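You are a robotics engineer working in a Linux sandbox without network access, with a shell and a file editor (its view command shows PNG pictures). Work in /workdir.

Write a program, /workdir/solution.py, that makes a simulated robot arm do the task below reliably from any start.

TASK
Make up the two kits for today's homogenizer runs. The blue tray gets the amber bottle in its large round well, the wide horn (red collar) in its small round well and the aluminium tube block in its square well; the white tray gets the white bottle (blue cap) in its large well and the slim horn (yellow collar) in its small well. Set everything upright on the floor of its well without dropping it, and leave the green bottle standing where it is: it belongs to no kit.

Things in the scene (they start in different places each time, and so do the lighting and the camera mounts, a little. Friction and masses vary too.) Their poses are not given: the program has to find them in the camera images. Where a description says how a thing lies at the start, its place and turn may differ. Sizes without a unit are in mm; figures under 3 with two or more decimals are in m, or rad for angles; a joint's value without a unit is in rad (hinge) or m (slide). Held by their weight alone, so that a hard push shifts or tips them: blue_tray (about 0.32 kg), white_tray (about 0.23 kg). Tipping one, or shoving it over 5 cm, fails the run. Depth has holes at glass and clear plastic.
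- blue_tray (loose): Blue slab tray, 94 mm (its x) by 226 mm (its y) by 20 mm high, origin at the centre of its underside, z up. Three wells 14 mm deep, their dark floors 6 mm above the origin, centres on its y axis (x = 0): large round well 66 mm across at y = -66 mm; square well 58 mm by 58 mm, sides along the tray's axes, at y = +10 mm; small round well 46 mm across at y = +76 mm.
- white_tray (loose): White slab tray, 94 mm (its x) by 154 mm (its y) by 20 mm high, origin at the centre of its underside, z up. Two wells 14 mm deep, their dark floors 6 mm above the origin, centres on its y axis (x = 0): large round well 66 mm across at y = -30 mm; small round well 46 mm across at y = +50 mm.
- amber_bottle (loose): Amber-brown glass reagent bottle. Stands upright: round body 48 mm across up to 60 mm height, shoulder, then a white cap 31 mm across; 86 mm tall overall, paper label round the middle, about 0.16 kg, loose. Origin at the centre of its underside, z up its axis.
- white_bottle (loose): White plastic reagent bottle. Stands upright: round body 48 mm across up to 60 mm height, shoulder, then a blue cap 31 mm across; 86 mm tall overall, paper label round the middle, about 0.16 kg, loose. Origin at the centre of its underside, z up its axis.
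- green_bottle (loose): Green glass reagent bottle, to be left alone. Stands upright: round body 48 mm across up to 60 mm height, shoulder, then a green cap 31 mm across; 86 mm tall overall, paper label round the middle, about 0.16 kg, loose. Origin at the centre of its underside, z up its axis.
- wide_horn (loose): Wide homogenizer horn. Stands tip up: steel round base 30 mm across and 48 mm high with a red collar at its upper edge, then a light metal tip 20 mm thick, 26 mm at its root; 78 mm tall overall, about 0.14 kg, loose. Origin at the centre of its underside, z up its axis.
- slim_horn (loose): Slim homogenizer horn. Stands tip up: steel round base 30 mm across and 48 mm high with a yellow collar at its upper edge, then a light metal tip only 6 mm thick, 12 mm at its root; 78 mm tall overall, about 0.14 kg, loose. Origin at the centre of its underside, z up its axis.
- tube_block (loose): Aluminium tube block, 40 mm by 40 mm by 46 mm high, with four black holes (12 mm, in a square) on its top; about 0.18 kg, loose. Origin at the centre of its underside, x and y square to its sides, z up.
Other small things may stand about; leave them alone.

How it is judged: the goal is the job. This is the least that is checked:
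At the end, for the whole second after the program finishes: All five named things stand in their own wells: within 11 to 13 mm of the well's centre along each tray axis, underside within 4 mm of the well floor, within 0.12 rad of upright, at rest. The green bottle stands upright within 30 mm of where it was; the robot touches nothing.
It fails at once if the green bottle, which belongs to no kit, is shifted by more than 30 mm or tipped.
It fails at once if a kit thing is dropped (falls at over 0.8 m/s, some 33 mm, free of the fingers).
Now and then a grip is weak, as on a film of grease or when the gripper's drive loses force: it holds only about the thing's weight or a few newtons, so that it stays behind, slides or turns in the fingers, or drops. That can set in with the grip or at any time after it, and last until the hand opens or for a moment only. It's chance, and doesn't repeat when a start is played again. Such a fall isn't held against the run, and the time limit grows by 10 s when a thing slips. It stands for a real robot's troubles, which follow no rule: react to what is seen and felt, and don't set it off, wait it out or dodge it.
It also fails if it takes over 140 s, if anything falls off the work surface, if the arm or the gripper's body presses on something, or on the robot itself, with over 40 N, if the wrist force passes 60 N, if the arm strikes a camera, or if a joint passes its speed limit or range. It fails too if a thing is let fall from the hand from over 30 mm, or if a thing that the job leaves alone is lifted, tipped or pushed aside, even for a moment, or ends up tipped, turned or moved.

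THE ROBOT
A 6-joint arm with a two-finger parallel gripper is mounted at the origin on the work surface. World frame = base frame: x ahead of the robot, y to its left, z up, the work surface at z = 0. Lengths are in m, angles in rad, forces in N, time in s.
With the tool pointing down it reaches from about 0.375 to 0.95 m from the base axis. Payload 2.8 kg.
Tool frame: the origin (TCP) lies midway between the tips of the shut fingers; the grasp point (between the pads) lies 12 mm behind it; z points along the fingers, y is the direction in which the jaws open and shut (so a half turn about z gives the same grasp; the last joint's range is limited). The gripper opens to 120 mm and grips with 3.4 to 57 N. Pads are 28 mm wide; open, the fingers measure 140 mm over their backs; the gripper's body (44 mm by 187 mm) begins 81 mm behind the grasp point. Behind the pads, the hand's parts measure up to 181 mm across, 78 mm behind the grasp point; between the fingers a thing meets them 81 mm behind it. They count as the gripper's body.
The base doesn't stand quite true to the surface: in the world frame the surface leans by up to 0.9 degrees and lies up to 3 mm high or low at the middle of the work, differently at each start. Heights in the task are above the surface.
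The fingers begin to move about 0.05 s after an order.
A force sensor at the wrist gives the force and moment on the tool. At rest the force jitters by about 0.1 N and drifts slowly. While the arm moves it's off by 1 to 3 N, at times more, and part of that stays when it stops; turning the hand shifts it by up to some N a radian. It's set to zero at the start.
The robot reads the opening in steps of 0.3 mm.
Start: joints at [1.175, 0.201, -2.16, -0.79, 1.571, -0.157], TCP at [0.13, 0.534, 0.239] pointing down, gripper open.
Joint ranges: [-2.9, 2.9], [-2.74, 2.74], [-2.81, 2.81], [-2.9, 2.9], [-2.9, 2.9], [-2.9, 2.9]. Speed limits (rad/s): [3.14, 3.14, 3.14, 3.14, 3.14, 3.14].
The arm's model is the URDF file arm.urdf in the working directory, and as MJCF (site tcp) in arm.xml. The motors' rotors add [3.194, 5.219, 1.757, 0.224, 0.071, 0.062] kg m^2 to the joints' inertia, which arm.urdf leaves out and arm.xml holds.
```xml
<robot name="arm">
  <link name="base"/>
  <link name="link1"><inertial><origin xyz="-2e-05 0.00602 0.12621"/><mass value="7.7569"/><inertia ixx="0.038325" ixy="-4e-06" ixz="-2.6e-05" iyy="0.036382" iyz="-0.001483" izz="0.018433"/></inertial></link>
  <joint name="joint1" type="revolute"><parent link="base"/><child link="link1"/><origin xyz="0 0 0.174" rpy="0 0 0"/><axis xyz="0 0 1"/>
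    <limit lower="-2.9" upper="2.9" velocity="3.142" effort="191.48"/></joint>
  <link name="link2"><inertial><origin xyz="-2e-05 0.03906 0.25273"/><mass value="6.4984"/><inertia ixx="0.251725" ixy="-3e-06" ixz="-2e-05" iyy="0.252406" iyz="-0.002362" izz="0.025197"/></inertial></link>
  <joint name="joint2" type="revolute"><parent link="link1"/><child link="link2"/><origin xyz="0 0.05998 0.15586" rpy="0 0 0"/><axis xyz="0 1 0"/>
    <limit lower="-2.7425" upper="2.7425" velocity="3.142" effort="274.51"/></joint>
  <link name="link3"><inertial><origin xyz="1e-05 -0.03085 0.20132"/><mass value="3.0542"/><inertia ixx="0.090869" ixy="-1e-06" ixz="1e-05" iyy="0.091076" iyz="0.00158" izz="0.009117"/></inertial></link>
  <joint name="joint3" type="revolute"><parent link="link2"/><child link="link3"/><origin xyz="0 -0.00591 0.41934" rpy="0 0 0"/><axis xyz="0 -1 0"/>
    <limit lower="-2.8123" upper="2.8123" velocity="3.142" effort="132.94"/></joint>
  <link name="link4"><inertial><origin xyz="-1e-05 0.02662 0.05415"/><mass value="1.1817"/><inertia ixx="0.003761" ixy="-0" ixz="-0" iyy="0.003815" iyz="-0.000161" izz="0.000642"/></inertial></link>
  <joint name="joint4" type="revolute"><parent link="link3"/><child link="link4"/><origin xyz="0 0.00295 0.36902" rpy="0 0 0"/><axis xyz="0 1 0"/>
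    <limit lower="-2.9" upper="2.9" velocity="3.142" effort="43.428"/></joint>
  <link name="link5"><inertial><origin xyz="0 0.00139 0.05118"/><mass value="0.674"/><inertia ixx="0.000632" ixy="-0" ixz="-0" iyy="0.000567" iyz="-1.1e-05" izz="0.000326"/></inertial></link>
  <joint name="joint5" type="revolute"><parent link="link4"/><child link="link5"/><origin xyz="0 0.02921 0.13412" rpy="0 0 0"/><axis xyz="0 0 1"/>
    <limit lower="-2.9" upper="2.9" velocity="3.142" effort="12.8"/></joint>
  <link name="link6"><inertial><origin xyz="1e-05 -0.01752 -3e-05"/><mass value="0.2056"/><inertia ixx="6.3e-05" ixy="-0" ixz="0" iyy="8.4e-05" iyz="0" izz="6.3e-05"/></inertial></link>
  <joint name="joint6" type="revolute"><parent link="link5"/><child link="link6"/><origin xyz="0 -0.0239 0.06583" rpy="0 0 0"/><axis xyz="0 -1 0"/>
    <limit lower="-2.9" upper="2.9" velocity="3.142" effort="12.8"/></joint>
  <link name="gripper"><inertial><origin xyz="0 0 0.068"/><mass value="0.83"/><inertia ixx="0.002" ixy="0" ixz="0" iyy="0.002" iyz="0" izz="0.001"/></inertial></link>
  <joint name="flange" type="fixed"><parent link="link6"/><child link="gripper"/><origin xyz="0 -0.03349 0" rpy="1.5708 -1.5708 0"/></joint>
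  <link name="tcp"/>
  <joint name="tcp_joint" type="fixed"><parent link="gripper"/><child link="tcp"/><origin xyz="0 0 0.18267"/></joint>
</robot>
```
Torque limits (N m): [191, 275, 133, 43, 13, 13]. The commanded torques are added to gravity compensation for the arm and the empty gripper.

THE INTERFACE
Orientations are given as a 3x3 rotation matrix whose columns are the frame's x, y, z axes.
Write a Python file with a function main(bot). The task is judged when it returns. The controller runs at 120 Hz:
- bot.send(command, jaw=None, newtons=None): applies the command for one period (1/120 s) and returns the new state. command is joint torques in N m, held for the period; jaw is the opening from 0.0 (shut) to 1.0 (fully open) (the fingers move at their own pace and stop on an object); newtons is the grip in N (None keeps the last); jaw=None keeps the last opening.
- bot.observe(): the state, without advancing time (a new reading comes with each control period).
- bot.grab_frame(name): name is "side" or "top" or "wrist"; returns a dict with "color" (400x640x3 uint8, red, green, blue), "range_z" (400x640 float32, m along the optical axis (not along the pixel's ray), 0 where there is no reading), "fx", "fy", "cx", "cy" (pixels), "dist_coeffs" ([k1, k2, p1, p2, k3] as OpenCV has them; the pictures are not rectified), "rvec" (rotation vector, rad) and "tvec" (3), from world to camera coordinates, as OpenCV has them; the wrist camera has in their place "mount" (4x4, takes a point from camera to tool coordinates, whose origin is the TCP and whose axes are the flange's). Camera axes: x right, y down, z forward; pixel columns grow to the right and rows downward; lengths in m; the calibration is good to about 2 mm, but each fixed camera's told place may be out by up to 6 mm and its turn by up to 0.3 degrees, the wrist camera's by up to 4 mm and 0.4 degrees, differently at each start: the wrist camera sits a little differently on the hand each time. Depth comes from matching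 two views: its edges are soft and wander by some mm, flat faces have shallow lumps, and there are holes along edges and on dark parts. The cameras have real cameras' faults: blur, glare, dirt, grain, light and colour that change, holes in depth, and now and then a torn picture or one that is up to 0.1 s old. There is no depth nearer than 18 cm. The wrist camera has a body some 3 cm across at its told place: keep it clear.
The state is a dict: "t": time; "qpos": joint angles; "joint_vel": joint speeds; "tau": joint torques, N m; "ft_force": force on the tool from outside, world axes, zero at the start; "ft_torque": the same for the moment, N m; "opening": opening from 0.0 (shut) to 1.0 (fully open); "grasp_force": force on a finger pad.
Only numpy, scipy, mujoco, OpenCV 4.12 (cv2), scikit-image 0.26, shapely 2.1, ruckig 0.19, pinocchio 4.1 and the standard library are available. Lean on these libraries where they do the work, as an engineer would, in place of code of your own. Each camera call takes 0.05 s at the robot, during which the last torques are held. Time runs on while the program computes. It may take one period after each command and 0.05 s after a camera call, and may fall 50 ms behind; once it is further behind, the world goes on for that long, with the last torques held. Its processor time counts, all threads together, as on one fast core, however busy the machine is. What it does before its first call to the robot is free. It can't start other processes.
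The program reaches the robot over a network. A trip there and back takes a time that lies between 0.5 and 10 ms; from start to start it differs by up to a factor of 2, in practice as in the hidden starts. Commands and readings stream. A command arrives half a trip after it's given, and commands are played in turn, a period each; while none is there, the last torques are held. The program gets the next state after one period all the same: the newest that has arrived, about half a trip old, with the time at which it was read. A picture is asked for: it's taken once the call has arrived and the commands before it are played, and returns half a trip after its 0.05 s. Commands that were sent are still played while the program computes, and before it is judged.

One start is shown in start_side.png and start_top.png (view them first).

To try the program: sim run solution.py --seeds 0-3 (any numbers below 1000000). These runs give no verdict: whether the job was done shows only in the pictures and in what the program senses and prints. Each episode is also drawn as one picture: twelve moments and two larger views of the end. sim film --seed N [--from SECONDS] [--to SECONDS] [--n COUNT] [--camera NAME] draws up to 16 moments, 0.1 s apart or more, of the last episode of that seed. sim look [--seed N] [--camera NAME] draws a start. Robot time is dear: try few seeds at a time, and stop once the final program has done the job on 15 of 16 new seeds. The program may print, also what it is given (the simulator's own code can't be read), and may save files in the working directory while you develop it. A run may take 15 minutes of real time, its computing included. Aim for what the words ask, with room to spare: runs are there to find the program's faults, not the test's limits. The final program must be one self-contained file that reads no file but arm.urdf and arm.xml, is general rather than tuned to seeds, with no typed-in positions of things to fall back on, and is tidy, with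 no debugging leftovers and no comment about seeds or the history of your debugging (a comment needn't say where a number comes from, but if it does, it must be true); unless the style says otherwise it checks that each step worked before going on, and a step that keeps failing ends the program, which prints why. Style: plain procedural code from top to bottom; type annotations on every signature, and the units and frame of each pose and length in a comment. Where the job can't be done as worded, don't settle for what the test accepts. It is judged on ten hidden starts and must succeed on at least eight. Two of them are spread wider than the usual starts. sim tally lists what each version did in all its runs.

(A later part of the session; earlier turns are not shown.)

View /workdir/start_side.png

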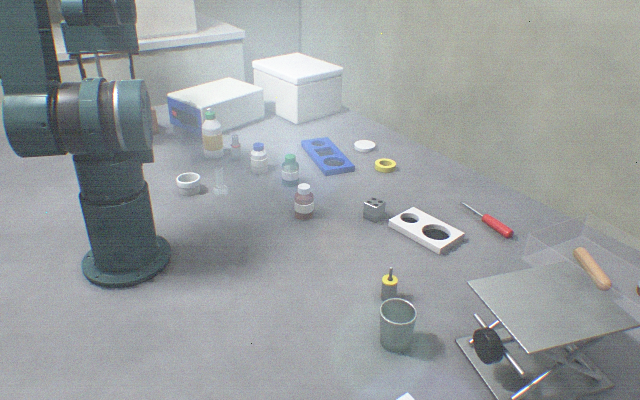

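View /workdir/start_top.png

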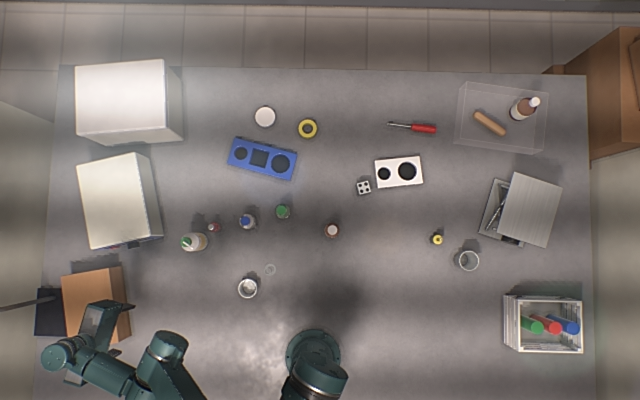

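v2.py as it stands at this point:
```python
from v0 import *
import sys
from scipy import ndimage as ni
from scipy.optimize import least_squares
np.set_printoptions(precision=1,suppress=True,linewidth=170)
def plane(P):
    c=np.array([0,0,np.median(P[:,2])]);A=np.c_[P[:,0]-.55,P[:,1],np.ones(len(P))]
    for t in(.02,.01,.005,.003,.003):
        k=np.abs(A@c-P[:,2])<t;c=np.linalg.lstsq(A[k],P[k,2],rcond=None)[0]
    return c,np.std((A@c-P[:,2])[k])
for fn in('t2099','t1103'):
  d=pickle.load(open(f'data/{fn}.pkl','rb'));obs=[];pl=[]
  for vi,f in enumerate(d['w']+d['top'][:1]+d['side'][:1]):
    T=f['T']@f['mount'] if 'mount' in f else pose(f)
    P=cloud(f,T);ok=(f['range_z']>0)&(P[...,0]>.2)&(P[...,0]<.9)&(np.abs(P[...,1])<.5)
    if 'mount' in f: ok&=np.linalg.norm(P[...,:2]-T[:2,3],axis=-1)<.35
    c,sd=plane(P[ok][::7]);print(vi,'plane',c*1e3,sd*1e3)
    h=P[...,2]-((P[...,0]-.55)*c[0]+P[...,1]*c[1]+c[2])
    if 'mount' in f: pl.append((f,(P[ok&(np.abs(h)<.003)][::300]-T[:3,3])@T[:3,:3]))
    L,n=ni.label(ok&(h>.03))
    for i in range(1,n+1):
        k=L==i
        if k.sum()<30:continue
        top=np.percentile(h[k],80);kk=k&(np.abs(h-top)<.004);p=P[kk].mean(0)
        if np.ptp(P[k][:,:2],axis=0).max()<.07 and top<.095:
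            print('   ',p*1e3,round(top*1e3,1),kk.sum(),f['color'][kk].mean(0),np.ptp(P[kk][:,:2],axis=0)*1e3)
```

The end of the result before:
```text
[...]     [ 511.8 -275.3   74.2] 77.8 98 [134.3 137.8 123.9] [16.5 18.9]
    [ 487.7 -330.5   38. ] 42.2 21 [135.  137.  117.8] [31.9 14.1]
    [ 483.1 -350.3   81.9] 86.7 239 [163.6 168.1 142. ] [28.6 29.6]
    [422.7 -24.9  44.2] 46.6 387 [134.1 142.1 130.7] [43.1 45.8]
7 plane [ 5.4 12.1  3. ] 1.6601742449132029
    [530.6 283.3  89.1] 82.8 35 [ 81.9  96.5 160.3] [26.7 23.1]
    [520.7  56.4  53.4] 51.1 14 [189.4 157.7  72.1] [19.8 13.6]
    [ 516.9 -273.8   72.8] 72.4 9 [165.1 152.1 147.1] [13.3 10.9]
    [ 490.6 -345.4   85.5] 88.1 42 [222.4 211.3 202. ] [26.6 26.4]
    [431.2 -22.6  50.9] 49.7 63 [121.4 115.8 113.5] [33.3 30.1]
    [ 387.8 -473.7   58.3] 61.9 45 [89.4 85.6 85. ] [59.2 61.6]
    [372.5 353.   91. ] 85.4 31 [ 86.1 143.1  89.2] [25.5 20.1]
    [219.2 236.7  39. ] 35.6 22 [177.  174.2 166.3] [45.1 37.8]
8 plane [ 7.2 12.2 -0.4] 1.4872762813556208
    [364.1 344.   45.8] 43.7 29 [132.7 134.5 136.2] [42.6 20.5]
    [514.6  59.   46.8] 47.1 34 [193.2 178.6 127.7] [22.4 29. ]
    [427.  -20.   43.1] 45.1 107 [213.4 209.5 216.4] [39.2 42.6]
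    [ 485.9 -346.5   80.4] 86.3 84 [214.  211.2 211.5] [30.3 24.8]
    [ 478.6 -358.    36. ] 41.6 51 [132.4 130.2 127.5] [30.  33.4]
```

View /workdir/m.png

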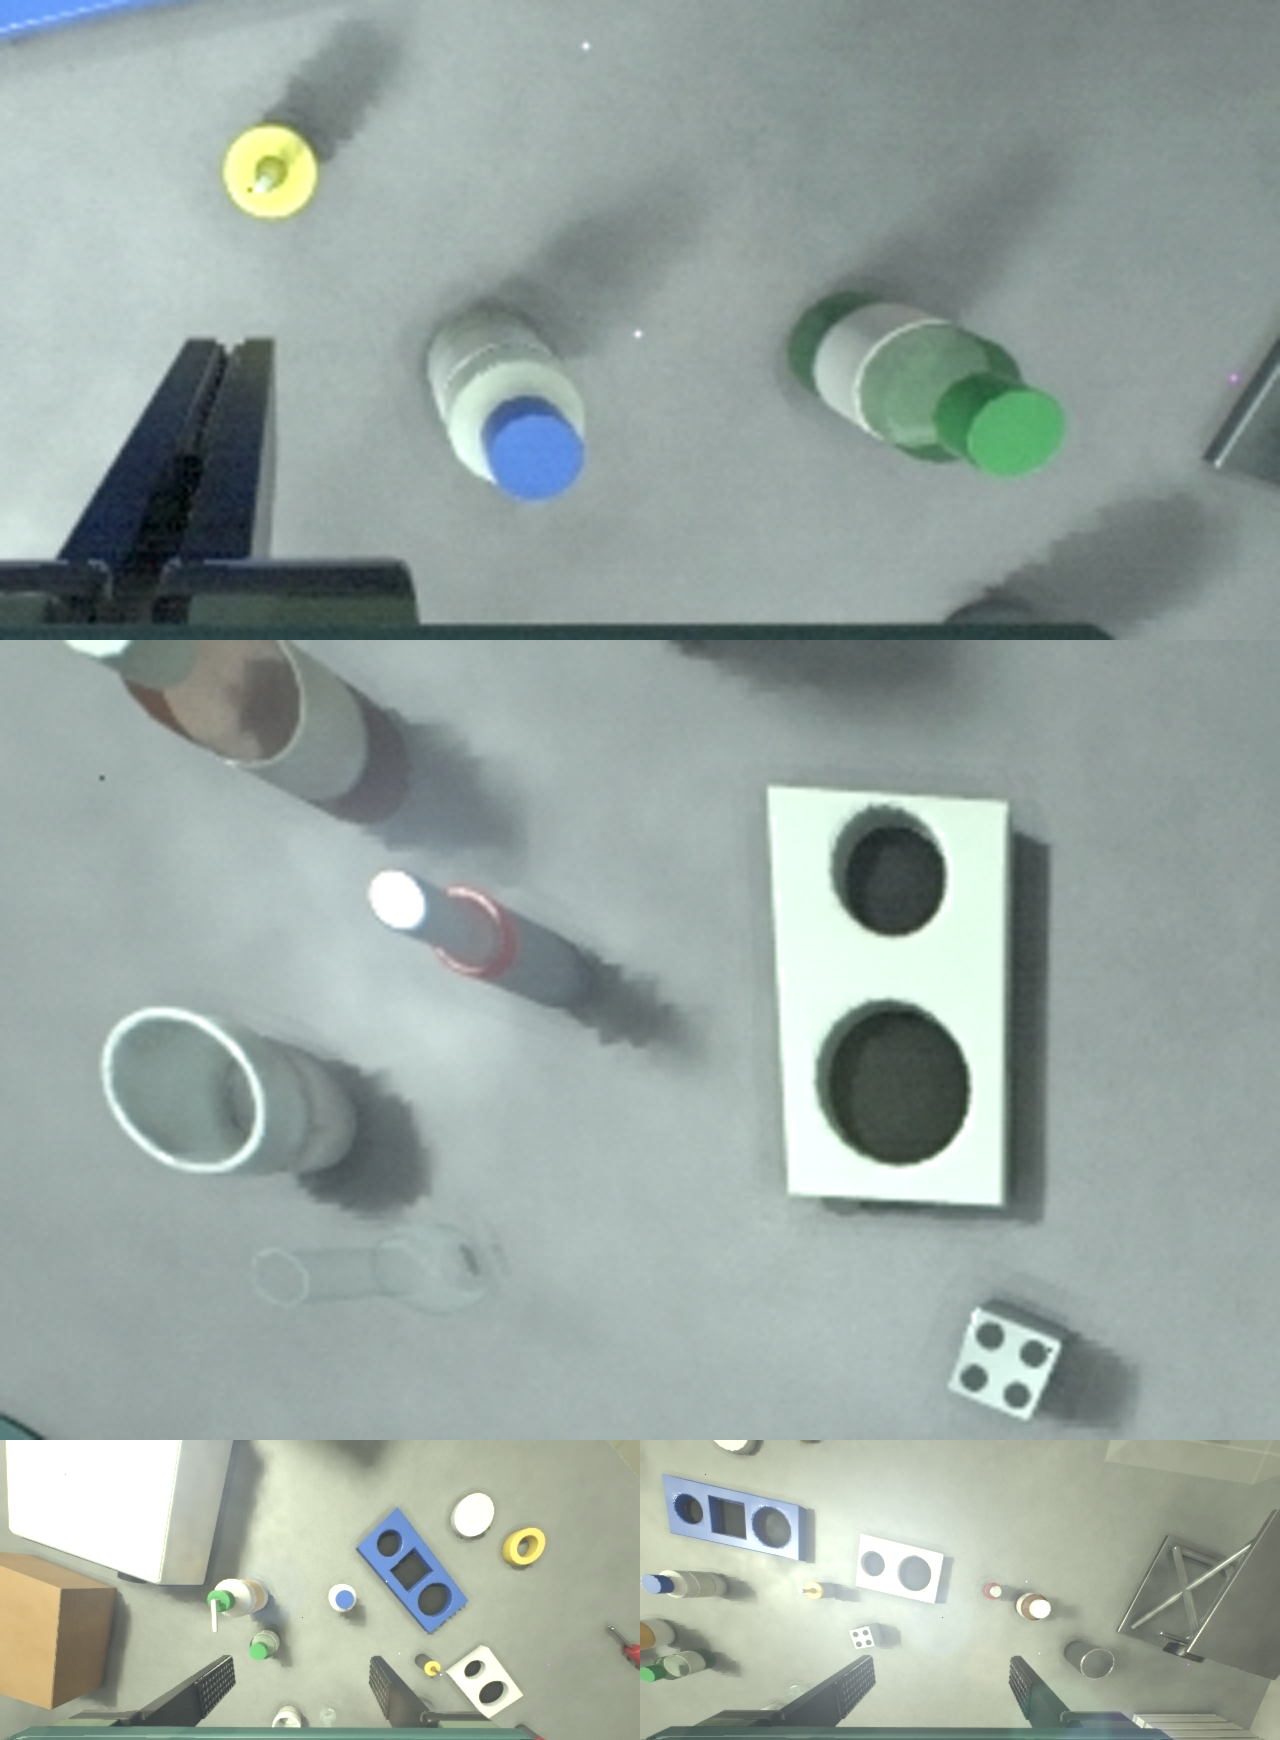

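```bash
cd /workdir; cat > p1.py <<'E'
"""Make up the two homogenizer kits.

The wrist camera surveys the bench and calibrates its own mount from the overlap of its views.
Each thing is then looked at from close by, carried low round the obstacles, lowered into its well
by touch and looked at again. A thing that slips is set down, found anew and, if it fell, stood up.

Units: m, rad, N and s throughout.
Frames: "world" is the robot's base frame. "Bench" is the world frame levelled onto the work surface
(z = 0 on it); everything is in the bench frame unless a comment says otherwise.
A "pose" is a 4x4 matrix. A "hand" is the vector (x, y, z, yaw, pitch): the TCP's place, the heading
of the tool's x axis, and the turn about the jaw axis away from pointing straight down.
"""
from collections.abc import Callable
from dataclasses import dataclass, field
from typing import Any

import cv2
import mujoco
import numpy as np
from scipy import ndimage
from scipy.interpolate import CubicSpline
from scipy.optimize import least_squares, linear_sum_assignment
from scipy.spatial.transform import Rotation
from skimage.graph import route_through_array

Array = np.ndarray

# ---------------------------------------------------------------- the job

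# Round things as stacked cylinders (radius, bottom, top), m, in the thing's frame.
BOTTLE = ((0.024, 0.0, 0.061), (0.020, 0.061, 0.067), (0.0155, 0.067, 0.086))
ROUND = {
    "amber_bottle": BOTTLE,
    "white_bottle": BOTTLE,
    "green_bottle": BOTTLE,
    "wide_horn": ((0.015, 0.0, 0.049), (0.0125, 0.049, 0.057), (0.010, 0.057, 0.078)),
    "slim_horn": ((0.015, 0.0, 0.0495), (0.006, 0.0495, 0.057), (0.003, 0.057, 0.078)),
}
# Bounding boxes (x, y, z), m, in the thing's frame.
SIZE = {
    "blue_tray": (0.094, 0.226, 0.020),
    "white_tray": (0.094, 0.154, 0.020),
    "amber_bottle": (0.048, 0.048, 0.086),
    "white_bottle": (0.048, 0.048, 0.086),
    "green_bottle": (0.048, 0.048, 0.086),
    "wide_horn": (0.030, 0.030, 0.078),
    "slim_horn": (0.030, 0.030, 0.078),
    "tube_block": (0.040, 0.040, 0.046),
}
TRAYS = ("blue_tray", "white_tray")
LOOSE = tuple(name for name in SIZE if name not in TRAYS)
# Each kit thing's well: tray, centre on the tray's y axis (m), width (m).
WELLS = {
    "amber_bottle": ("blue_tray", -0.066, 0.066),
    "tube_block": ("blue_tray", 0.010, 0.058),
    "wide_horn": ("blue_tray", 0.076, 0.046),
    "white_bottle": ("white_tray", -0.030, 0.066),
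    "slim_horn": ("white_tray", 0.050, 0.046),
}
WELL_FLOOR = 0.006  # m above the bench
TRAY_TOP = 0.020  # m above the bench
# Cap colours as chroma (green, blue), see cap_chroma.
CAP_CHROMA = {"amber_bottle": (0.0, 0.0), "white_bottle": (-0.05, 0.22), "green_bottle": (0.20, -0.07)}

# ---------------------------------------------------------------- the robot

DT = 1 / 120  # s, control period
JAW_SPAN = 0.120  # m, fully open
PAD_SETBACK = 0.012  # m, from the TCP back to the grasp point
BANDWIDTH = np.array([20.0, 20.0, 20.0, 23.0, 24.0, 24.0])  # rad/s
DRY_FRICTION = np.array([9.0, 15.0, 7.2, 2.6, 0.65, 0.68])  # N m
VISCOUS_FRICTION = np.array([5.0, 5.0, 4.0, 1.0, 0.3, 0.3])  # N m s/rad
TORQUE_LIMIT = np.array([150.0, 200.0, 100.0, 35.0, 10.0, 10.0])  # N m
JOINT_SPEED = np.array([1.0, 1.0, 1.0, 1.3, 1.3, 2.0])  # rad/s, the most that is planned
JOINT_RANGE = np.array([2.7, 2.6, 2.76, 2.7, 2.7, 2.3])  # rad either way, the most that is planned
FREE_SPEED = 0.45  # m/s, TCP with the hand empty
CRASH_FORCE = 20.0  # N, a change in wrist force that stops any move

MODEL = mujoco.MjModel.from_xml_path("arm.xml")
MODEL.opt.gravity[:] = 0.0  # the robot compensates gravity itself
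DATA = mujoco.MjData(MODEL)

# ---------------------------------------------------------------- the map

CELL = 0.004  # m, side of a map cell
MAP_ORIGIN = np.array([0.0, -0.76])  # m, bench x and y of the map's corner
MAP_SHAPE = (260, 380)  # cells along x and y
UNSEEN_HEIGHT = 0.11  # m, assumed where no view has depth, as at glass
SURVEY_HEIGHT = 0.26  # m, TCP
SURVEY_RADIUS = 0.55  # m, camera from the base axis
# Survey views (bearing from the base, hand yaw relative to that bearing), rad.
SURVEY = ((0.75, 0.0), (0.30, -1.5), (-0.30, 1.3), (-0.75, 0.0))


class JobError(Exception):
    """A step failed for good; the message says why."""


@dataclass
class Robot:
    bot: Any
    state: dict  # the latest reading
    q: Array  # rad, commanded joint angles
    hand: Array  # the commanded hand
    bench: Array = field(default_factory=lambda: np.eye(4))  # pose, bench to world
    mount_fix: Array = field(default_factory=lambda: np.eye(4))  # pose, told to true tool coordinates
    integral: Array = field(default_factory=lambda: np.zeros(6))  # N m
    force: Array = field(default_factory=lambda: np.zeros(3))  # N, world axes, smoothed
    jaw: float = JAW_SPAN  # m, commanded opening
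    grip: float = 35.0  # N, commanded


@dataclass
class View:
    tool: Array  # pose, tool to world
    points: Array  # m, Nx3, tool frame by the told mount
    colors: Array  # Nx3, red, green, blue


@dataclass
class Scene:
    poses: dict[str, Array]  # pose of each named thing, thing to bench
    clutter: Array  # m, height map of everything else


# ---------------------------------------------------------------- geometry

def make_pose(place: Array, rotvec: Array) -> Array:
    """Pose from a place (m) and a rotation vector (rad)."""
    pose = np.eye(4)
    pose[:3, :3] = cv2.Rodrigues(np.asarray(rotvec, float))[0]
    pose[:3, 3] = place
    return pose


def apply(pose: Array, points: Array) -> Array:
    """Points (m) taken from the pose's own frame to its parent frame."""
    return points @ pose[:3, :3].T + pose[:3, 3]


def unapply(pose: Array, points: Array) -> Array:
    """Points (m) taken from the pose's parent frame to its own frame."""
    return (points - pose[:3, 3]) @ pose[:3, :3]


def hand_pose(hand: Array) -> Array:
    """Pose, tool to bench. A positive pitch swings the fingers towards the heading."""
    cy, sy, cp, sp = np.cos(hand[3]), np.sin(hand[3]), np.cos(hand[4]), np.sin(hand[4])
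    return np.array([[cy * cp, sy, cy * sp, hand[0]],
                     [sy * cp, -cy, sy * sp, hand[1]],
                     [sp, 0.0, -cp, hand[2]],
                     [0.0, 0.0, 0.0, 1.0]])


def heading(vector: Array) -> float:
    """Angle (rad) of a vector about the z axis."""
    return float(np.arctan2(vector[1], vector[0]))


def tilt(pose: Array) -> float:
    """Angle (rad) of a thing's axis from upright."""
    return float(np.arccos(np.clip(pose[2, 2], -1.0, 1.0)))


def tool_pose(q: Array) -> Array:
    """Pose, tool to world, at joint angles q (rad)."""
    DATA.qpos[:] = q
    mujoco.mj_kinematics(MODEL, DATA)
    pose = np.eye(4)
    pose[:3, :3] = DATA.site_xmat[0].reshape(3, 3)
    pose[:3, 3] = DATA.site_xpos[0]
    return pose


def solve_joints(robot: Robot, hand: Array, seed: Array) -> Array | None:
    """Joint angles (rad) near the seed that give the hand, or None if it is out of reach."""
    goal = robot.bench @ hand_pose(hand)
    q, jacobian = seed.copy(), np.zeros((6, 6))
    for _ in range(40):
        now = tool_pose(q)
        error = np.r_[goal[:3, 3] - now[:3, 3], cv2.Rodrigues(goal[:3, :3] @ now[:3, :3].T)[0].ravel()]
        if np.abs(error).max() < 2e-5:
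            return q if np.all(np.abs(q) <= JOINT_RANGE) else None
        mujoco.mj_comPos(MODEL, DATA)
        mujoco.mj_jacSite(MODEL, DATA, jacobian[:3], jacobian[3:], 0)
        step = np.linalg.solve(jacobian.T @ jacobian + 1e-6 * np.eye(6), jacobian.T @ error)
        q += step * min(1.0, 0.4 / np.abs(step).max())
    return None


# ---------------------------------------------------------------- motion

def send(robot: Robot, torque: Array) -> None:
    """One control period with these joint torques (N m)."""
    robot.state = robot.bot.send(np.clip(torque, -TORQUE_LIMIT, TORQUE_LIMIT),
                                 jaw=robot.jaw / JAW_SPAN, newtons=robot.grip)
    robot.force += 0.4 * (robot.state["ft_force"] - robot.force)


def servo(robot: Robot, q: Array, speed: Array, accel: Array) -> None:
    """One period of computed-torque control towards a joint reference (rad, rad/s, rad/s^2)."""
    DATA.qpos[:], DATA.qvel[:] = robot.state["qpos"], speed
    mujoco.mj_forward(MODEL, DATA)
    error = q - DT * speed - robot.state["qpos"]  # a reading is about one period old
    speed_error = speed - DT * accel - robot.state["joint_vel"]
    spring, inertial = np.zeros(6), np.zeros(6)
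    mujoco.mj_mulM(MODEL, DATA, spring, BANDWIDTH ** 2 * error)
    mujoco.mj_mulM(MODEL, DATA, inertial, accel + 1.5 * BANDWIDTH * speed_error)
    robot.integral += 4.0 * DT * spring
    friction = DRY_FRICTION * np.tanh((speed + 8.0 * error) / 0.012) + VISCOUS_FRICTION * speed
    robot.q = q
    send(robot, spring + inertial + robot.integral + friction + DATA.qfrc_bias)


def hold(robot: Robot, seconds: float) -> None:
    """Keep the commanded joint angles."""
    for _ in range(round(seconds / DT)):
        servo(robot, robot.q, np.zeros(6), np.zeros(6))


def rest(robot: Robot) -> None:
    """Take the torques off, so that joint friction holds the arm while the program computes."""
    robot.integral[:] = 0.0
    send(robot, np.zeros(6))


def follow(robot: Robot, hands: Array, speed: float, alarm: Callable[[], bool] | None = None,
           ramp: float = 0.35) -> bool:
    """Move through closely spaced hands, the first being the present one, at up to speed (m/s).

    Getting up to speed takes ramp (s). Returns False if the alarm or a collision cut the move short.
    """
    joints = [robot.q]
    for hand in hands[1:]:
        joints.append(solve_joints(robot, hand, joints[-1]))
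        if joints[-1] is None:
            raise JobError(f"the arm cannot reach {np.round(hand, 3)}")
    spans = np.maximum(np.linalg.norm(np.diff(hands[:, :3], axis=0), axis=1) / speed,
                       np.abs(np.diff(joints, axis=0) / JOINT_SPEED).max(axis=1))
    knots = np.r_[0.0, np.cumsum(np.maximum(spans, 1e-3))]  # s, time at full speed
    path = CubicSpline(knots, joints)

    # The rate of progress is a box smoothed by a half sine, so that it starts and ends gently.
    count = int(np.ceil(knots[-1] / DT))
    kernel = np.sin(np.linspace(0.0, np.pi, round(ramp / DT) + 2))
    rates = np.convolve(np.full(count, knots[-1] / (count * DT)), kernel / kernel.sum())
    robot.state = robot.bot.observe()
    force_before = robot.state["ft_force"].copy()
    robot.force = force_before.copy()
    progress, rate, complete = 0.0, 0.0, True
    for planned in rates:
        if complete and (np.linalg.norm(robot.force - force_before) > CRASH_FORCE or (alarm and alarm())):
            complete = False
        new_rate = planned if complete else min(planned, max(0.0, rate - DT * 2.5 / speed))
        progress += new_rate * DT
        slope = path(progress, 1)
        servo(robot, path(progress), slope * new_rate,
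              path(progress, 2) * new_rate ** 2 + slope * (new_rate - rate) / DT)
        rate = new_rate
        if not complete and rate == 0.0:
            break
    robot.hand = np.array([np.interp(progress, knots, column) for column in hands.T])
    hold(robot, 0.05)
    rest(robot)
    return complete


def line(start: Array, end: Array) -> Array:
    """Closely spaced hands on the straight line between two hands."""
    change = np.abs(end - start)
    count = int(max(np.linalg.norm(change[:3]) / 0.015, change[3:].max() / 0.08)) + 3
    return np.linspace(start, end, count)


def arc(start: Array, end: Array) -> Array:
    """Closely spaced hands between two hands, swinging round the base axis."""
    hands = line(start, end)
    radius = np.linspace(np.hypot(*start[:2]), np.hypot(*end[:2]), len(hands))
    bearing = np.linspace(heading(start), heading(end), len(hands))
    hands[:, 0], hands[:, 1] = radius * np.cos(bearing), radius * np.sin(bearing)
    return hands


def at_height(hand: Array, z: float) -> Array:
    """The same hand with the TCP at height z (m)."""
    return np.r_[hand[:2], z, hand[3:]]


def move(robot: Robot, hands: Array, speed: float = FREE_SPEED) -> None:
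    """Follow hands at up to speed (m/s) where nothing should be touched."""
    if np.abs(hands[-1] - hands[0]).max() > 5e-4 and not follow(robot, hands, speed):
        raise JobError(f"the hand struck something near {np.round(robot.hand[:3], 3)}")


def opening(robot: Robot) -> float:
    """Measured gap (m) between the pads."""
    return robot.state["opening"] * JAW_SPAN


def set_jaw(robot: Robot, gap: float) -> None:
    """Order a gap (m) between the pads and wait until the fingers have stopped."""
    robot.jaw = gap
    hold(robot, 0.12)
    for _ in range(15):
        before = opening(robot)
        hold(robot, 0.08)
        if abs(opening(robot) - before) < 0.0005:
            break
    rest(robot)


# ---------------------------------------------------------------- seeing

def take_view(robot: Robot) -> View:
    """Wrist camera points on which two pictures agree, without those smeared across depth edges."""
    hold(robot, 0.12)  # a picture may be 0.1 s old
    rest(robot)
    frame = robot.bot.grab_frame("wrist")
    for _ in range(4):
        earlier, frame = frame, robot.bot.grab_frame("wrist")
        both = (earlier["range_z"] > 0) & (frame["range_z"] > 0)
        agree = both & (np.abs(earlier["range_z"] - frame["range_z"]) < 0.008)
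        if agree.sum() > 0.95 * both.sum():
            break
    robot.state = robot.bot.observe()
    depth = (earlier["range_z"] + frame["range_z"]) / 2
    square = np.ones((3, 3), np.uint8)
    step = cv2.dilate(depth * agree, square) - cv2.erode(np.where(agree, depth, np.float32(9.0)), square)
    rows, cols = np.nonzero(agree & (step < 0.012) & (depth < 0.8))
    rays = np.c_[(cols - frame["cx"]) / frame["fx"], (rows - frame["cy"]) / frame["fy"]]
    if np.any(frame["dist_coeffs"]):
        rays = cv2.undistortPoints(rays[:, None], np.eye(3), frame["dist_coeffs"])[:, 0]
    points = np.c_[rays, np.ones(len(rays))] * depth[rows, cols, None]
    return View(tool_pose(robot.state["qpos"]), apply(frame["mount"], points), frame["color"][rows, cols])


def bench_points(robot: Robot, view: View) -> Array:
    """A view's points (m) in the bench frame."""
    return apply(np.linalg.inv(robot.bench) @ view.tool @ robot.mount_fix, view.points)


def thin(points: Array, most: int) -> Array:
    """At most so many of the points, evenly picked."""
    return points[::len(points) // most + 1]


def extrude(across: Array, z: Array, bottom: float, top: float) -> Array:
    """Signed distance (m) to a prism, given the signed distance (m) to its cross-section."""
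    along = np.maximum(bottom - z, z - top)
    return np.hypot(np.maximum(across, 0), np.maximum(along, 0)) + np.minimum(np.maximum(across, along), 0)


def surface_distance(name: str, points: Array) -> Array:
    """Signed distance (m, negative inside) to a thing from points (m) in its frame."""
    x, y, z = points.T
    if name in ROUND:
        radial = np.hypot(x, y)
        return np.min([extrude(radial - radius, z, 0.0, top) for radius, _, top in ROUND[name]], axis=0)
    size = SIZE[name]
    distance = extrude(np.maximum(np.abs(x) - size[0] / 2, np.abs(y) - size[1] / 2), z, 0.0, size[2])
    for thing, (tray, centre, width) in WELLS.items():
        if tray == name:
            across = np.hypot(x, y - centre) if thing in ROUND else np.maximum(np.abs(x), np.abs(y - centre))
            distance = np.maximum(distance, -extrude(across - width / 2, z, WELL_FLOOR, 1.0))
    return distance


def near(name: str, pose: Array, points: Array, margin: float) -> Array:
    """Mask of the points (m) within margin (m) of a thing's bounding box."""
    local, size = unapply(pose, points), np.array(SIZE[name])
    local[:, 2] -= size[2] / 2
    return np.all(np.abs(local) < size / 2 + margin, axis=1)


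def fit(name: str, guess: Array, points: Array, free: tuple[int, ...] = (0, 1, 5)) -> tuple[Array, float]:
    """Pose that lays a thing's surface on the points (m), and the share of them that it explains.

    free lists what may change in the thing's own frame: 0 to 2 for shifts, 3 to 5 for turns.
    """
    local = unapply(guess, thin(points, 2500 if name in TRAYS else 700))

    def change(values: Array) -> Array:
        twist = np.zeros(6)
        twist[list(free)] = values
        return make_pose(twist[:3], twist[3:] / 0.03)  # a turn counts as the arc (m) it makes at 30 mm

    def residual(values: Array) -> Array:
        return np.r_[surface_distance(name, unapply(change(values), local)), 0.02 * values]

    result = least_squares(residual, np.zeros(len(free)), loss="soft_l1", f_scale=0.001, x_scale=0.005,
                           ftol=1e-3, max_nfev=20)
    return guess @ change(result.x), float(np.mean(np.abs(result.fun[:len(local)]) < 0.003))


def cells(points: Array) -> tuple[Array, Array]:
    """Map indices of points (m); those beyond the map fall on its border."""
    index = np.floor((points[..., :2] - MAP_ORIGIN) / CELL).astype(int)
    return np.clip(index[..., 0], 0, MAP_SHAPE[0] - 1), np.clip(index[..., 1], 0, MAP_SHAPE[1] - 1)


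def cell_centre(index: Array) -> Array:
    """Bench x and y (m) of map indices."""
    return MAP_ORIGIN + (np.asarray(index) + 0.5) * CELL


def height_map(points: Array) -> Array:
    """Height (m) of the highest point in each cell; -1 where there is none."""
    heights = np.full(MAP_SHAPE, -1.0)
    np.maximum.at(heights, cells(points), points[:, 2])
    return heights.astype(np.float32)


def refit_tray(name: str, guess: Array, points: Array) -> Array | None:
    """A tray's pose refined on points (m), or None if they show too little of it."""
    points = points[(points[:, 2] > 0.010) & (points[:, 2] < TRAY_TOP + 0.004)]
    points = points[near(name, guess, points, 0.012)]
    if len(points) < 300:
        return None
    spread = np.ptp(unapply(guess, points)[:, :2], axis=0)
    pose, share = fit(name, guess, points)
    return pose if share > 0.85 and np.all(spread > np.array(SIZE[name][:2]) - 0.006) else None


def find_trays(points: Array) -> dict[str, Array]:
    """Poses of the trays, by matching their top faces to the height map of the points (m)."""
    heights = height_map(points)
    evidence = (np.abs(heights - TRAY_TOP) < 0.006).astype(np.float32) - (np.abs(heights) < 0.012)
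    offsets = np.arange(-34, 35) * CELL
    grid = np.stack(np.meshgrid(offsets, offsets, [TRAY_TOP / 2 + 0.002], indexing="ij"), -1).reshape(-1, 3)
    poses = {}
    for name in TRAYS:
        best_score, best_pose = 0.5, None
        for yaw in np.arange(0.0, 2 * np.pi, np.pi / 24):
            turned = make_pose(np.zeros(3), [0.0, 0.0, yaw])
            face = surface_distance(name, unapply(turned, grid)) < 0
            template = np.where(face, 1, -1) * near(name, turned, grid, 0.012)
            scores = cv2.filter2D(evidence, -1, template.reshape(len(offsets), -1) / np.abs(template).sum(),
                                  borderType=cv2.BORDER_CONSTANT)
            if scores.max() > best_score:
                turned[:2, 3] = cell_centre(np.unravel_index(scores.argmax(), MAP_SHAPE))
                best_score, best_pose = scores.max(), turned
        pose = None if best_pose is None else refit_tray(name, best_pose, points)
        if pose is not None:
            poses[name] = pose
            evidence[cells(points[near(name, pose, points, 0.0)])] = 0.0
    return poses


def unexplained(points: Array, known: dict[str, Array]) -> Array:
    """Indices of the points (m) that lie neither on the bench nor on a thing of known pose."""
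    index = np.flatnonzero(points[:, 2] > 0.008)
    for name, pose in known.items():
        close = np.flatnonzero(near(name, pose, points[index], 0.006))
        on_it = surface_distance(name, unapply(pose, points[index[close]])) < 0.006
        index = np.delete(index, close[on_it])
    return index


def find_blobs(points: Array, known: dict[str, Array]) -> list[Array]:
    """Indices into points (m) of each unexplained heap that has about the size of a loose thing."""
    index = unexplained(points, known)
    covered = (height_map(points[index]) > 0).astype(np.uint8)
    count, labels = cv2.connectedComponents(cv2.dilate(covered, np.ones((3, 3), np.uint8)))
    label_of = labels[cells(points[index])]
    blobs = [index[label_of == label] for label in np.flatnonzero(np.bincount(label_of, minlength=count) > 80)]
    return [blob for blob in blobs
            if 0.024 < points[blob, 2].max() < 0.115 and 0.02 < np.ptp(points[blob, :2], axis=0).max() < 0.12]


def cap_chroma(pose: Array, points: Array, colors: Array, grey: Array) -> Array:
    """How green and how blue a bottle's cap is next to the bench's colour grey; points in m."""
    cap = colors[unapply(pose, points)[:, 2] > 0.074]
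    if len(cap) == 0:
        return np.full(2, 9.0)
    rgb = np.median(cap, axis=0) / grey + 1e-3
    return rgb[1:] / rgb.sum() - 1 / 3
E
cat > o1.py <<'E'
from p1 import *
import pickle,time
np.set_printoptions(precision=1,suppress=True,linewidth=170)
class B:
    def __init__(s,f):s.f=f
    def send(s,*a,**k):return s.observe()
    def observe(s):return {'qpos':s.f['q'],'joint_vel':np.zeros(6),'ft_force':np.zeros(3)}
    def grab_frame(s,n):return s.f
img=np.zeros((1000,1500,3),'u1')
for fn in('t2099','t1103'):
  d=pickle.load(open(f'data/{fn}.pkl','rb'))
  for f in d['w']:
    b=B(f);r=Robot(b,b.observe(),f['q'],None);t=time.process_time();v=take_view(r);P=bench_points(r,v)
    S=thin(P,3000);c=np.zeros(3);A=np.c_[S[:,:2],np.ones(len(S))]
    for tol in(.02,.01,.005,.003):
        k=np.abs(A@c-S[:,2])<tol;c=np.linalg.lstsq(A[k],S[k,2],rcond=None)[0]
    r.bench=make_pose([0,0,c[2]],[c[1],-c[0],0]);P=bench_points(r,v);t1=time.process_time()
    tr=find_trays(P);t2=time.process_time();print({k:np.r_[p[:2,3]*1e3,np.degrees(heading(p[:,0]))] for k,p in tr.items()},t1-t,t2-t1)
    for bl in find_blobs(P,tr):
        Q=P[bl];top=Q[Q[:,2]>np.percentile(Q[:,2],70)].mean(0);res={}
        for n in('white_bottle','wide_horn','slim_horn','tube_block'):res[n]=fit(n,make_pose([*top[:2],0],[0,0,0]),Q)
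        n=max(res,key=lambda n:res[n][1]);print('   ',n,res[n][0][:2,3]*1e3,len(Q),[round(x[1],2) for x in res.values()],100*cap_chroma(res[n][0],Q,v.colors[bl],np.median(v.colors[::50],0)))
        if res[n][1]>.7 and n in ROUND:
            L=unapply(res[n][0],Q);o=list(res).index(n)*500
            img[np.clip(999-(L[:,2]*1e4).astype(int),0,999),np.clip(o+(np.hypot(L[:,0],L[:,1])*1e4).astype(int),0,1499)]=np.clip(v.colors[bl][:,::-1]*2.,0,255)
for k in range(0,1000,100):img[k,::4]=120
for k in range(0,1500,100):img[::4,k]=120
cv2.imwrite('m.png',cv2.dilate(img,np.ones((2,2))))
E
python o1.py
```

View /workdir/m.png

```text
{'blue_tray': array([ 662.5, -114.2,   13.4]), 'white_tray': array([497.5, 261.2,  -0.8])} 0.06146644400000012 1.177190452
    tube_block [230.6 225.1] 124 [0.76, 0.61, 0.61, 0.78] [900. 900.]
    white_bottle [278.6 356.5] 301 [0.99, 0.33, 0.22, 0.26] [ 0.6 -0.5]
    wide_horn [347.  278.6] 146 [0.56, 1.0, 0.65, 0.25] [0.1 0.4]
    tube_block [541.  115.5] 384 [0.27, 0.47, 0.51, 1.0] [900. 900.]
    slim_horn [ 554.2 -151.1] 328 [0.64, 0.77, 0.98, 0.73] [-0.2  2.3]
{'blue_tray': array([ 663.9, -112.7,   13.1]), 'white_tray': array([498.6, 262.7,  -2.5])} 0.09486138599999983 1.1879949280000002
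    white_bottle [ 333.2 -469.9] 1365 [0.54, 0.3, 0.25, 0.33] [0.5 0.4]
    wide_horn [348.9 280.2] 168 [0.86, 0.99, 0.95, 0.8] [900. 900.]
    white_bottle [ 470.4 -235.8] 1226 [0.99, 0.47, 0.34, 0.31] [-4.5 20.5]
    white_bottle [ 479.9 -386.6] 790 [0.98, 0.54, 0.45, 0.43] [15.  -4.8]
    tube_block [545.6 114.7] 425 [0.24, 0.48, 0.53, 1.0] [900. 900.]
    slim_horn [ 555.6 -149.5] 393 [0.59, 0.76, 0.99, 0.73] [ 0.5 -0.3]
{'white_tray': array([497.3, 258.2,  -2.5])} 0.03519447300000067 0.8625062139999997
    white_bottle [221.4 218.9] 1608 [0.42, 0.05, 0.05, 0.29] [900. 900.]
    white_bottle [277.9 353.3] 849 [1.0, 0.62, 0.6, 0.6] [ 0.6 -0.5]
    wide_horn [346.7 275.6] 824 [0.66, 1.0, 0.6, 0.41] [-1.1 -0.3]
    tube_block [543.3 109.8] 457 [0.09, 0.47, 0.51, 1.0] [900. 900.]
{'white_tray': array([659. , -80.8,  14.9])} 0.04910868999999973 0.9048811370000003
    white_bottle [ 473.2 -236.1] 2123 [1.0, 0.43, 0.29, 0.26] [-5.3 21.5]
    tube_block [547.6 117.8] 395 [0.21, 0.5, 0.54, 1.0] [900. 900.]
    slim_horn [ 558.5 -149.5] 488 [0.41, 0.73, 1.0, 0.7] [ 1.2 -1. ]
    tube_block [904.9 511.9] 1102 [0.25, 0.21, 0.22, 0.41] [ 0.9 -2.5]
{'blue_tray': array([ 668. , -114.5,   13.1])} 0.06327788299999959 1.1673948000000003
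    white_bottle [46.2 10.2] 732 [0.38, 0.3, 0.3, 0.25] [900. 900.]
    white_bottle [ 473.9 -237.2] 2485 [1.0, 0.32, 0.18, 0.16] [-4.6 18.9]
    slim_horn [ 560.6 -152.2] 361 [0.27, 0.68, 1.0, 0.55] [ 2.3 -5.6]
    tube_block [ 785.3 -272.9] 920 [0.22, 0.19, 0.19, 0.35] [900. 900.]
{'blue_tray': array([ 663.4, -112.7,   12.9]), 'white_tray': array([498.6, 263.2,  -2.5])} 0.031194831000000534 1.2229050729999997
    tube_block [ 199.4 -743.6] 494 [0.44, 0.3, 0.29, 0.71] [900. 900.]
    wide_horn [347.7 280.9] 199 [0.94, 0.97, 0.97, 0.93] [900. 900.]
    white_bottle [ 469.1 -235.4] 1004 [1.0, 0.34, 0.16, 0.12] [-3.7 17.6]
    white_bottle [ 479.2 -386.2] 942 [1.0, 0.4, 0.31, 0.33] [15.5 -5.8]
    tube_block [544.5 116.3] 1583 [0.49, 0.49, 0.51, 1.0] [900. 900.]
    slim_horn [ 553.4 -148.1] 299 [0.24, 0.69, 1.0, 0.61] [ 3.8 -7.3]
{'blue_tray': array([ 663.3, -112.5,   13. ]), 'white_tray': array([498.4, 263.3,  -2.8])} 0.06018643400000023 1.201233245000001
    white_bottle [278.7 358.6] 315 [0.97, 0.81, 0.78, 0.7] [ 1.5 -1. ]
    white_bottle [ 330.5 -476. ] 990 [0.32, 0.14, 0.09, 0.14] [0.4 0.4]
    wide_horn [348.4 281.5] 559 [0.68, 0.97, 0.64, 0.48] [0.4 0.6]
    white_bottle [421.7 422. ] 735 [0.87, 0.55, 0.55, 0.71] [900. 900.]
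    white_bottle [ 468.5 -235. ] 311 [1.0, 0.08, 0.0, 0.0] [-4.1 18. ]
    white_bottle [ 478.8 -385.9] 337 [1.0, 0.24, 0.13, 0.15] [14.2 -5.3]
    tube_block [546.6 115.7] 819 [0.39, 0.47, 0.49, 1.0] [900. 900.]
    slim_horn [ 556.2 -146.7] 170 [0.25, 0.71, 0.99, 0.55] [ 3.4 -7.1]
{'blue_tray': array([636.3, 191. , -11.8]), 'white_tray': array([549.7, -97. , -12.9])} 0.020454637000000275 1.220829448
    white_bottle [230.6 221.9] 149 [0.63, 0.46, 0.46, 0.61] [900. 900.]
    white_bottle [364.4 355.2] 285 [1.0, 0.09, 0.02, 0.13] [11.8 -3.6]
    slim_horn [512.4  50.9] 221 [0.46, 0.74, 0.99, 0.71] [-0.5  1.2]
    white_bottle [522.8 281.1] 335 [1.0, 0.08, 0.0, 0.0] [-5.  17.5]
    wide_horn [ 510.1 -275.2] 139 [0.86, 0.91, 0.83, 0.65] [1.3 1.3]
{'blue_tray': array([634.7, 192.2, -12.3]), 'white_tray': array([549. , -96.5, -12.7])} 0.04876647000000034 1.2006055929999988
    tube_block [ 118.5 -619.6] 301 [0.32, 0.25, 0.25, 0.52] [900. 900.]
    white_bottle [ 379.1 -465.3] 1369 [0.57, 0.31, 0.27, 0.36] [-0.3  0.5]
    white_bottle [362.6 355.6] 167 [1.0, 0.88, 0.74, 0.75] [ 6.  -1.3]
    white_bottle [ 482.2 -350.6] 580 [0.99, 0.41, 0.26, 0.3] [-0.  -0.7]
    wide_horn [ 510.8 -274.7] 648 [0.71, 0.99, 0.64, 0.45] [ 0.2 -0.5]
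    slim_horn [510.1  52.8] 164 [0.35, 0.62, 1.0, 0.6] [-0.2 -0.9]
    white_bottle [522.2 284.2] 645 [1.0, 0.33, 0.16, 0.1] [-3.9 12.8]
{'blue_tray': array([637.9, 191.1, -12.7])} 0.046551789000000454 1.2193950969999996
    white_bottle [227.  219.2] 1540 [0.41, 0.09, 0.09, 0.29] [900. 900.]
    white_bottle [367.2 355.3] 683 [1.0, 0.64, 0.56, 0.57] [ 6.3 -0.9]
    tube_block [424.  -23.3] 291 [0.53, 0.53, 0.54, 1.0] [900. 900.]
    slim_horn [515.2  50.2] 162 [0.36, 0.65, 0.99, 0.56] [-0.1 -1. ]
    white_bottle [525.4 283.3] 996 [1.0, 0.23, 0.06, 0.05] [-3.7 10.8]
{'white_tray': array([549.5, -94.3, -13.2])} 0.027940619999998972 0.8594892279999993
    tube_block [421.4 -22.1] 604 [0.34, 0.47, 0.5, 1.0] [900. 900.]
    slim_horn [ 510.7 -272.2] 453 [0.93, 1.0, 1.0, 0.92] [900. 900.]
    slim_horn [509.8  55. ] 147 [0.44, 0.71, 1.0, 0.62] [ 1.6 -6.8]
    white_bottle [908.4 504.9] 1293 [0.25, 0.23, 0.19, 0.18] [ 0.2 -2.3]
{'white_tray': array([550.2, -93.5, -12.9])} 0.04850019699999919 0.8666132130000008
    tube_block [422.6 -19.3] 919 [0.35, 0.45, 0.46, 1.0] [900. 900.]
    wide_horn [ 512.5 -271.6] 899 [0.74, 1.0, 0.73, 0.54] [-0.4  1. ]
    slim_horn [513.1  56.1] 362 [0.53, 0.74, 1.0, 0.77] [900. 900.]
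    tube_block [ 781.9 -267.7] 550 [0.3, 0.14, 0.14, 0.36] [900. 900.]
{'white_tray': array([549.7, -96.7, -13.1])} 0.06262673400000196 0.8712004559999968
    tube_block [ 236.8 -751.7] 568 [0.36, 0.28, 0.27, 0.61] [900. 900.]
    wide_horn [369.4 347. ] 489 [0.57, 0.85, 0.85, 0.75] [900. 900.]
    white_bottle [ 383.5 -469.6] 1559 [0.49, 0.29, 0.28, 0.31] [-0.6  1. ]
    tube_block [ 432.  -678.2] 98 [0.82, 0.86, 0.86, 0.88] [900. 900.]
    white_bottle [ 483.  -351.1] 831 [1.0, 0.36, 0.28, 0.29] [-0.3 -0. ]
    wide_horn [ 511.3 -275.3] 450 [0.62, 1.0, 0.59, 0.28] [-0.3  0.7]
    slim_horn [512.1  52.3] 642 [0.57, 0.76, 1.0, 0.71] [-0.3  0.6]
    white_bottle [523.  283.7] 1480 [1.0, 0.72, 0.65, 0.66] [900. 900.]
{'blue_tray': array([635.8, 191.2, -11.7]), 'white_tray': array([549.9, -97.2, -12.9])} 0.021281296999998034 1.1779137130000024
    white_bottle [ 377.5 -473.3] 964 [0.4, 0.2, 0.17, 0.17] [-0.3  0.3]
    white_bottle [364.1 355.3] 681 [0.96, 0.5, 0.42, 0.41] [ 8.6 -2.4]
    tube_block [425.6 -22. ] 469 [0.35, 0.52, 0.54, 1.0] [900. 900.]
    white_bottle [426.2 422.8] 725 [0.86, 0.54, 0.54, 0.74] [900. 900.]
    white_bottle [ 482.8 -351.4] 290 [1.0, 0.09, 0.0, 0.08] [ 0.2 -1.2]
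    wide_horn [ 511.1 -276.4] 93 [0.6, 1.0, 0.67, 0.08] [-0.1  0.2]
    slim_horn [511.7  52. ] 341 [0.52, 0.74, 0.98, 0.64] [-1.   0.8]
    white_bottle [522.8 283.2] 1703 [0.98, 0.49, 0.34, 0.31] [-1.9  6.4]
```

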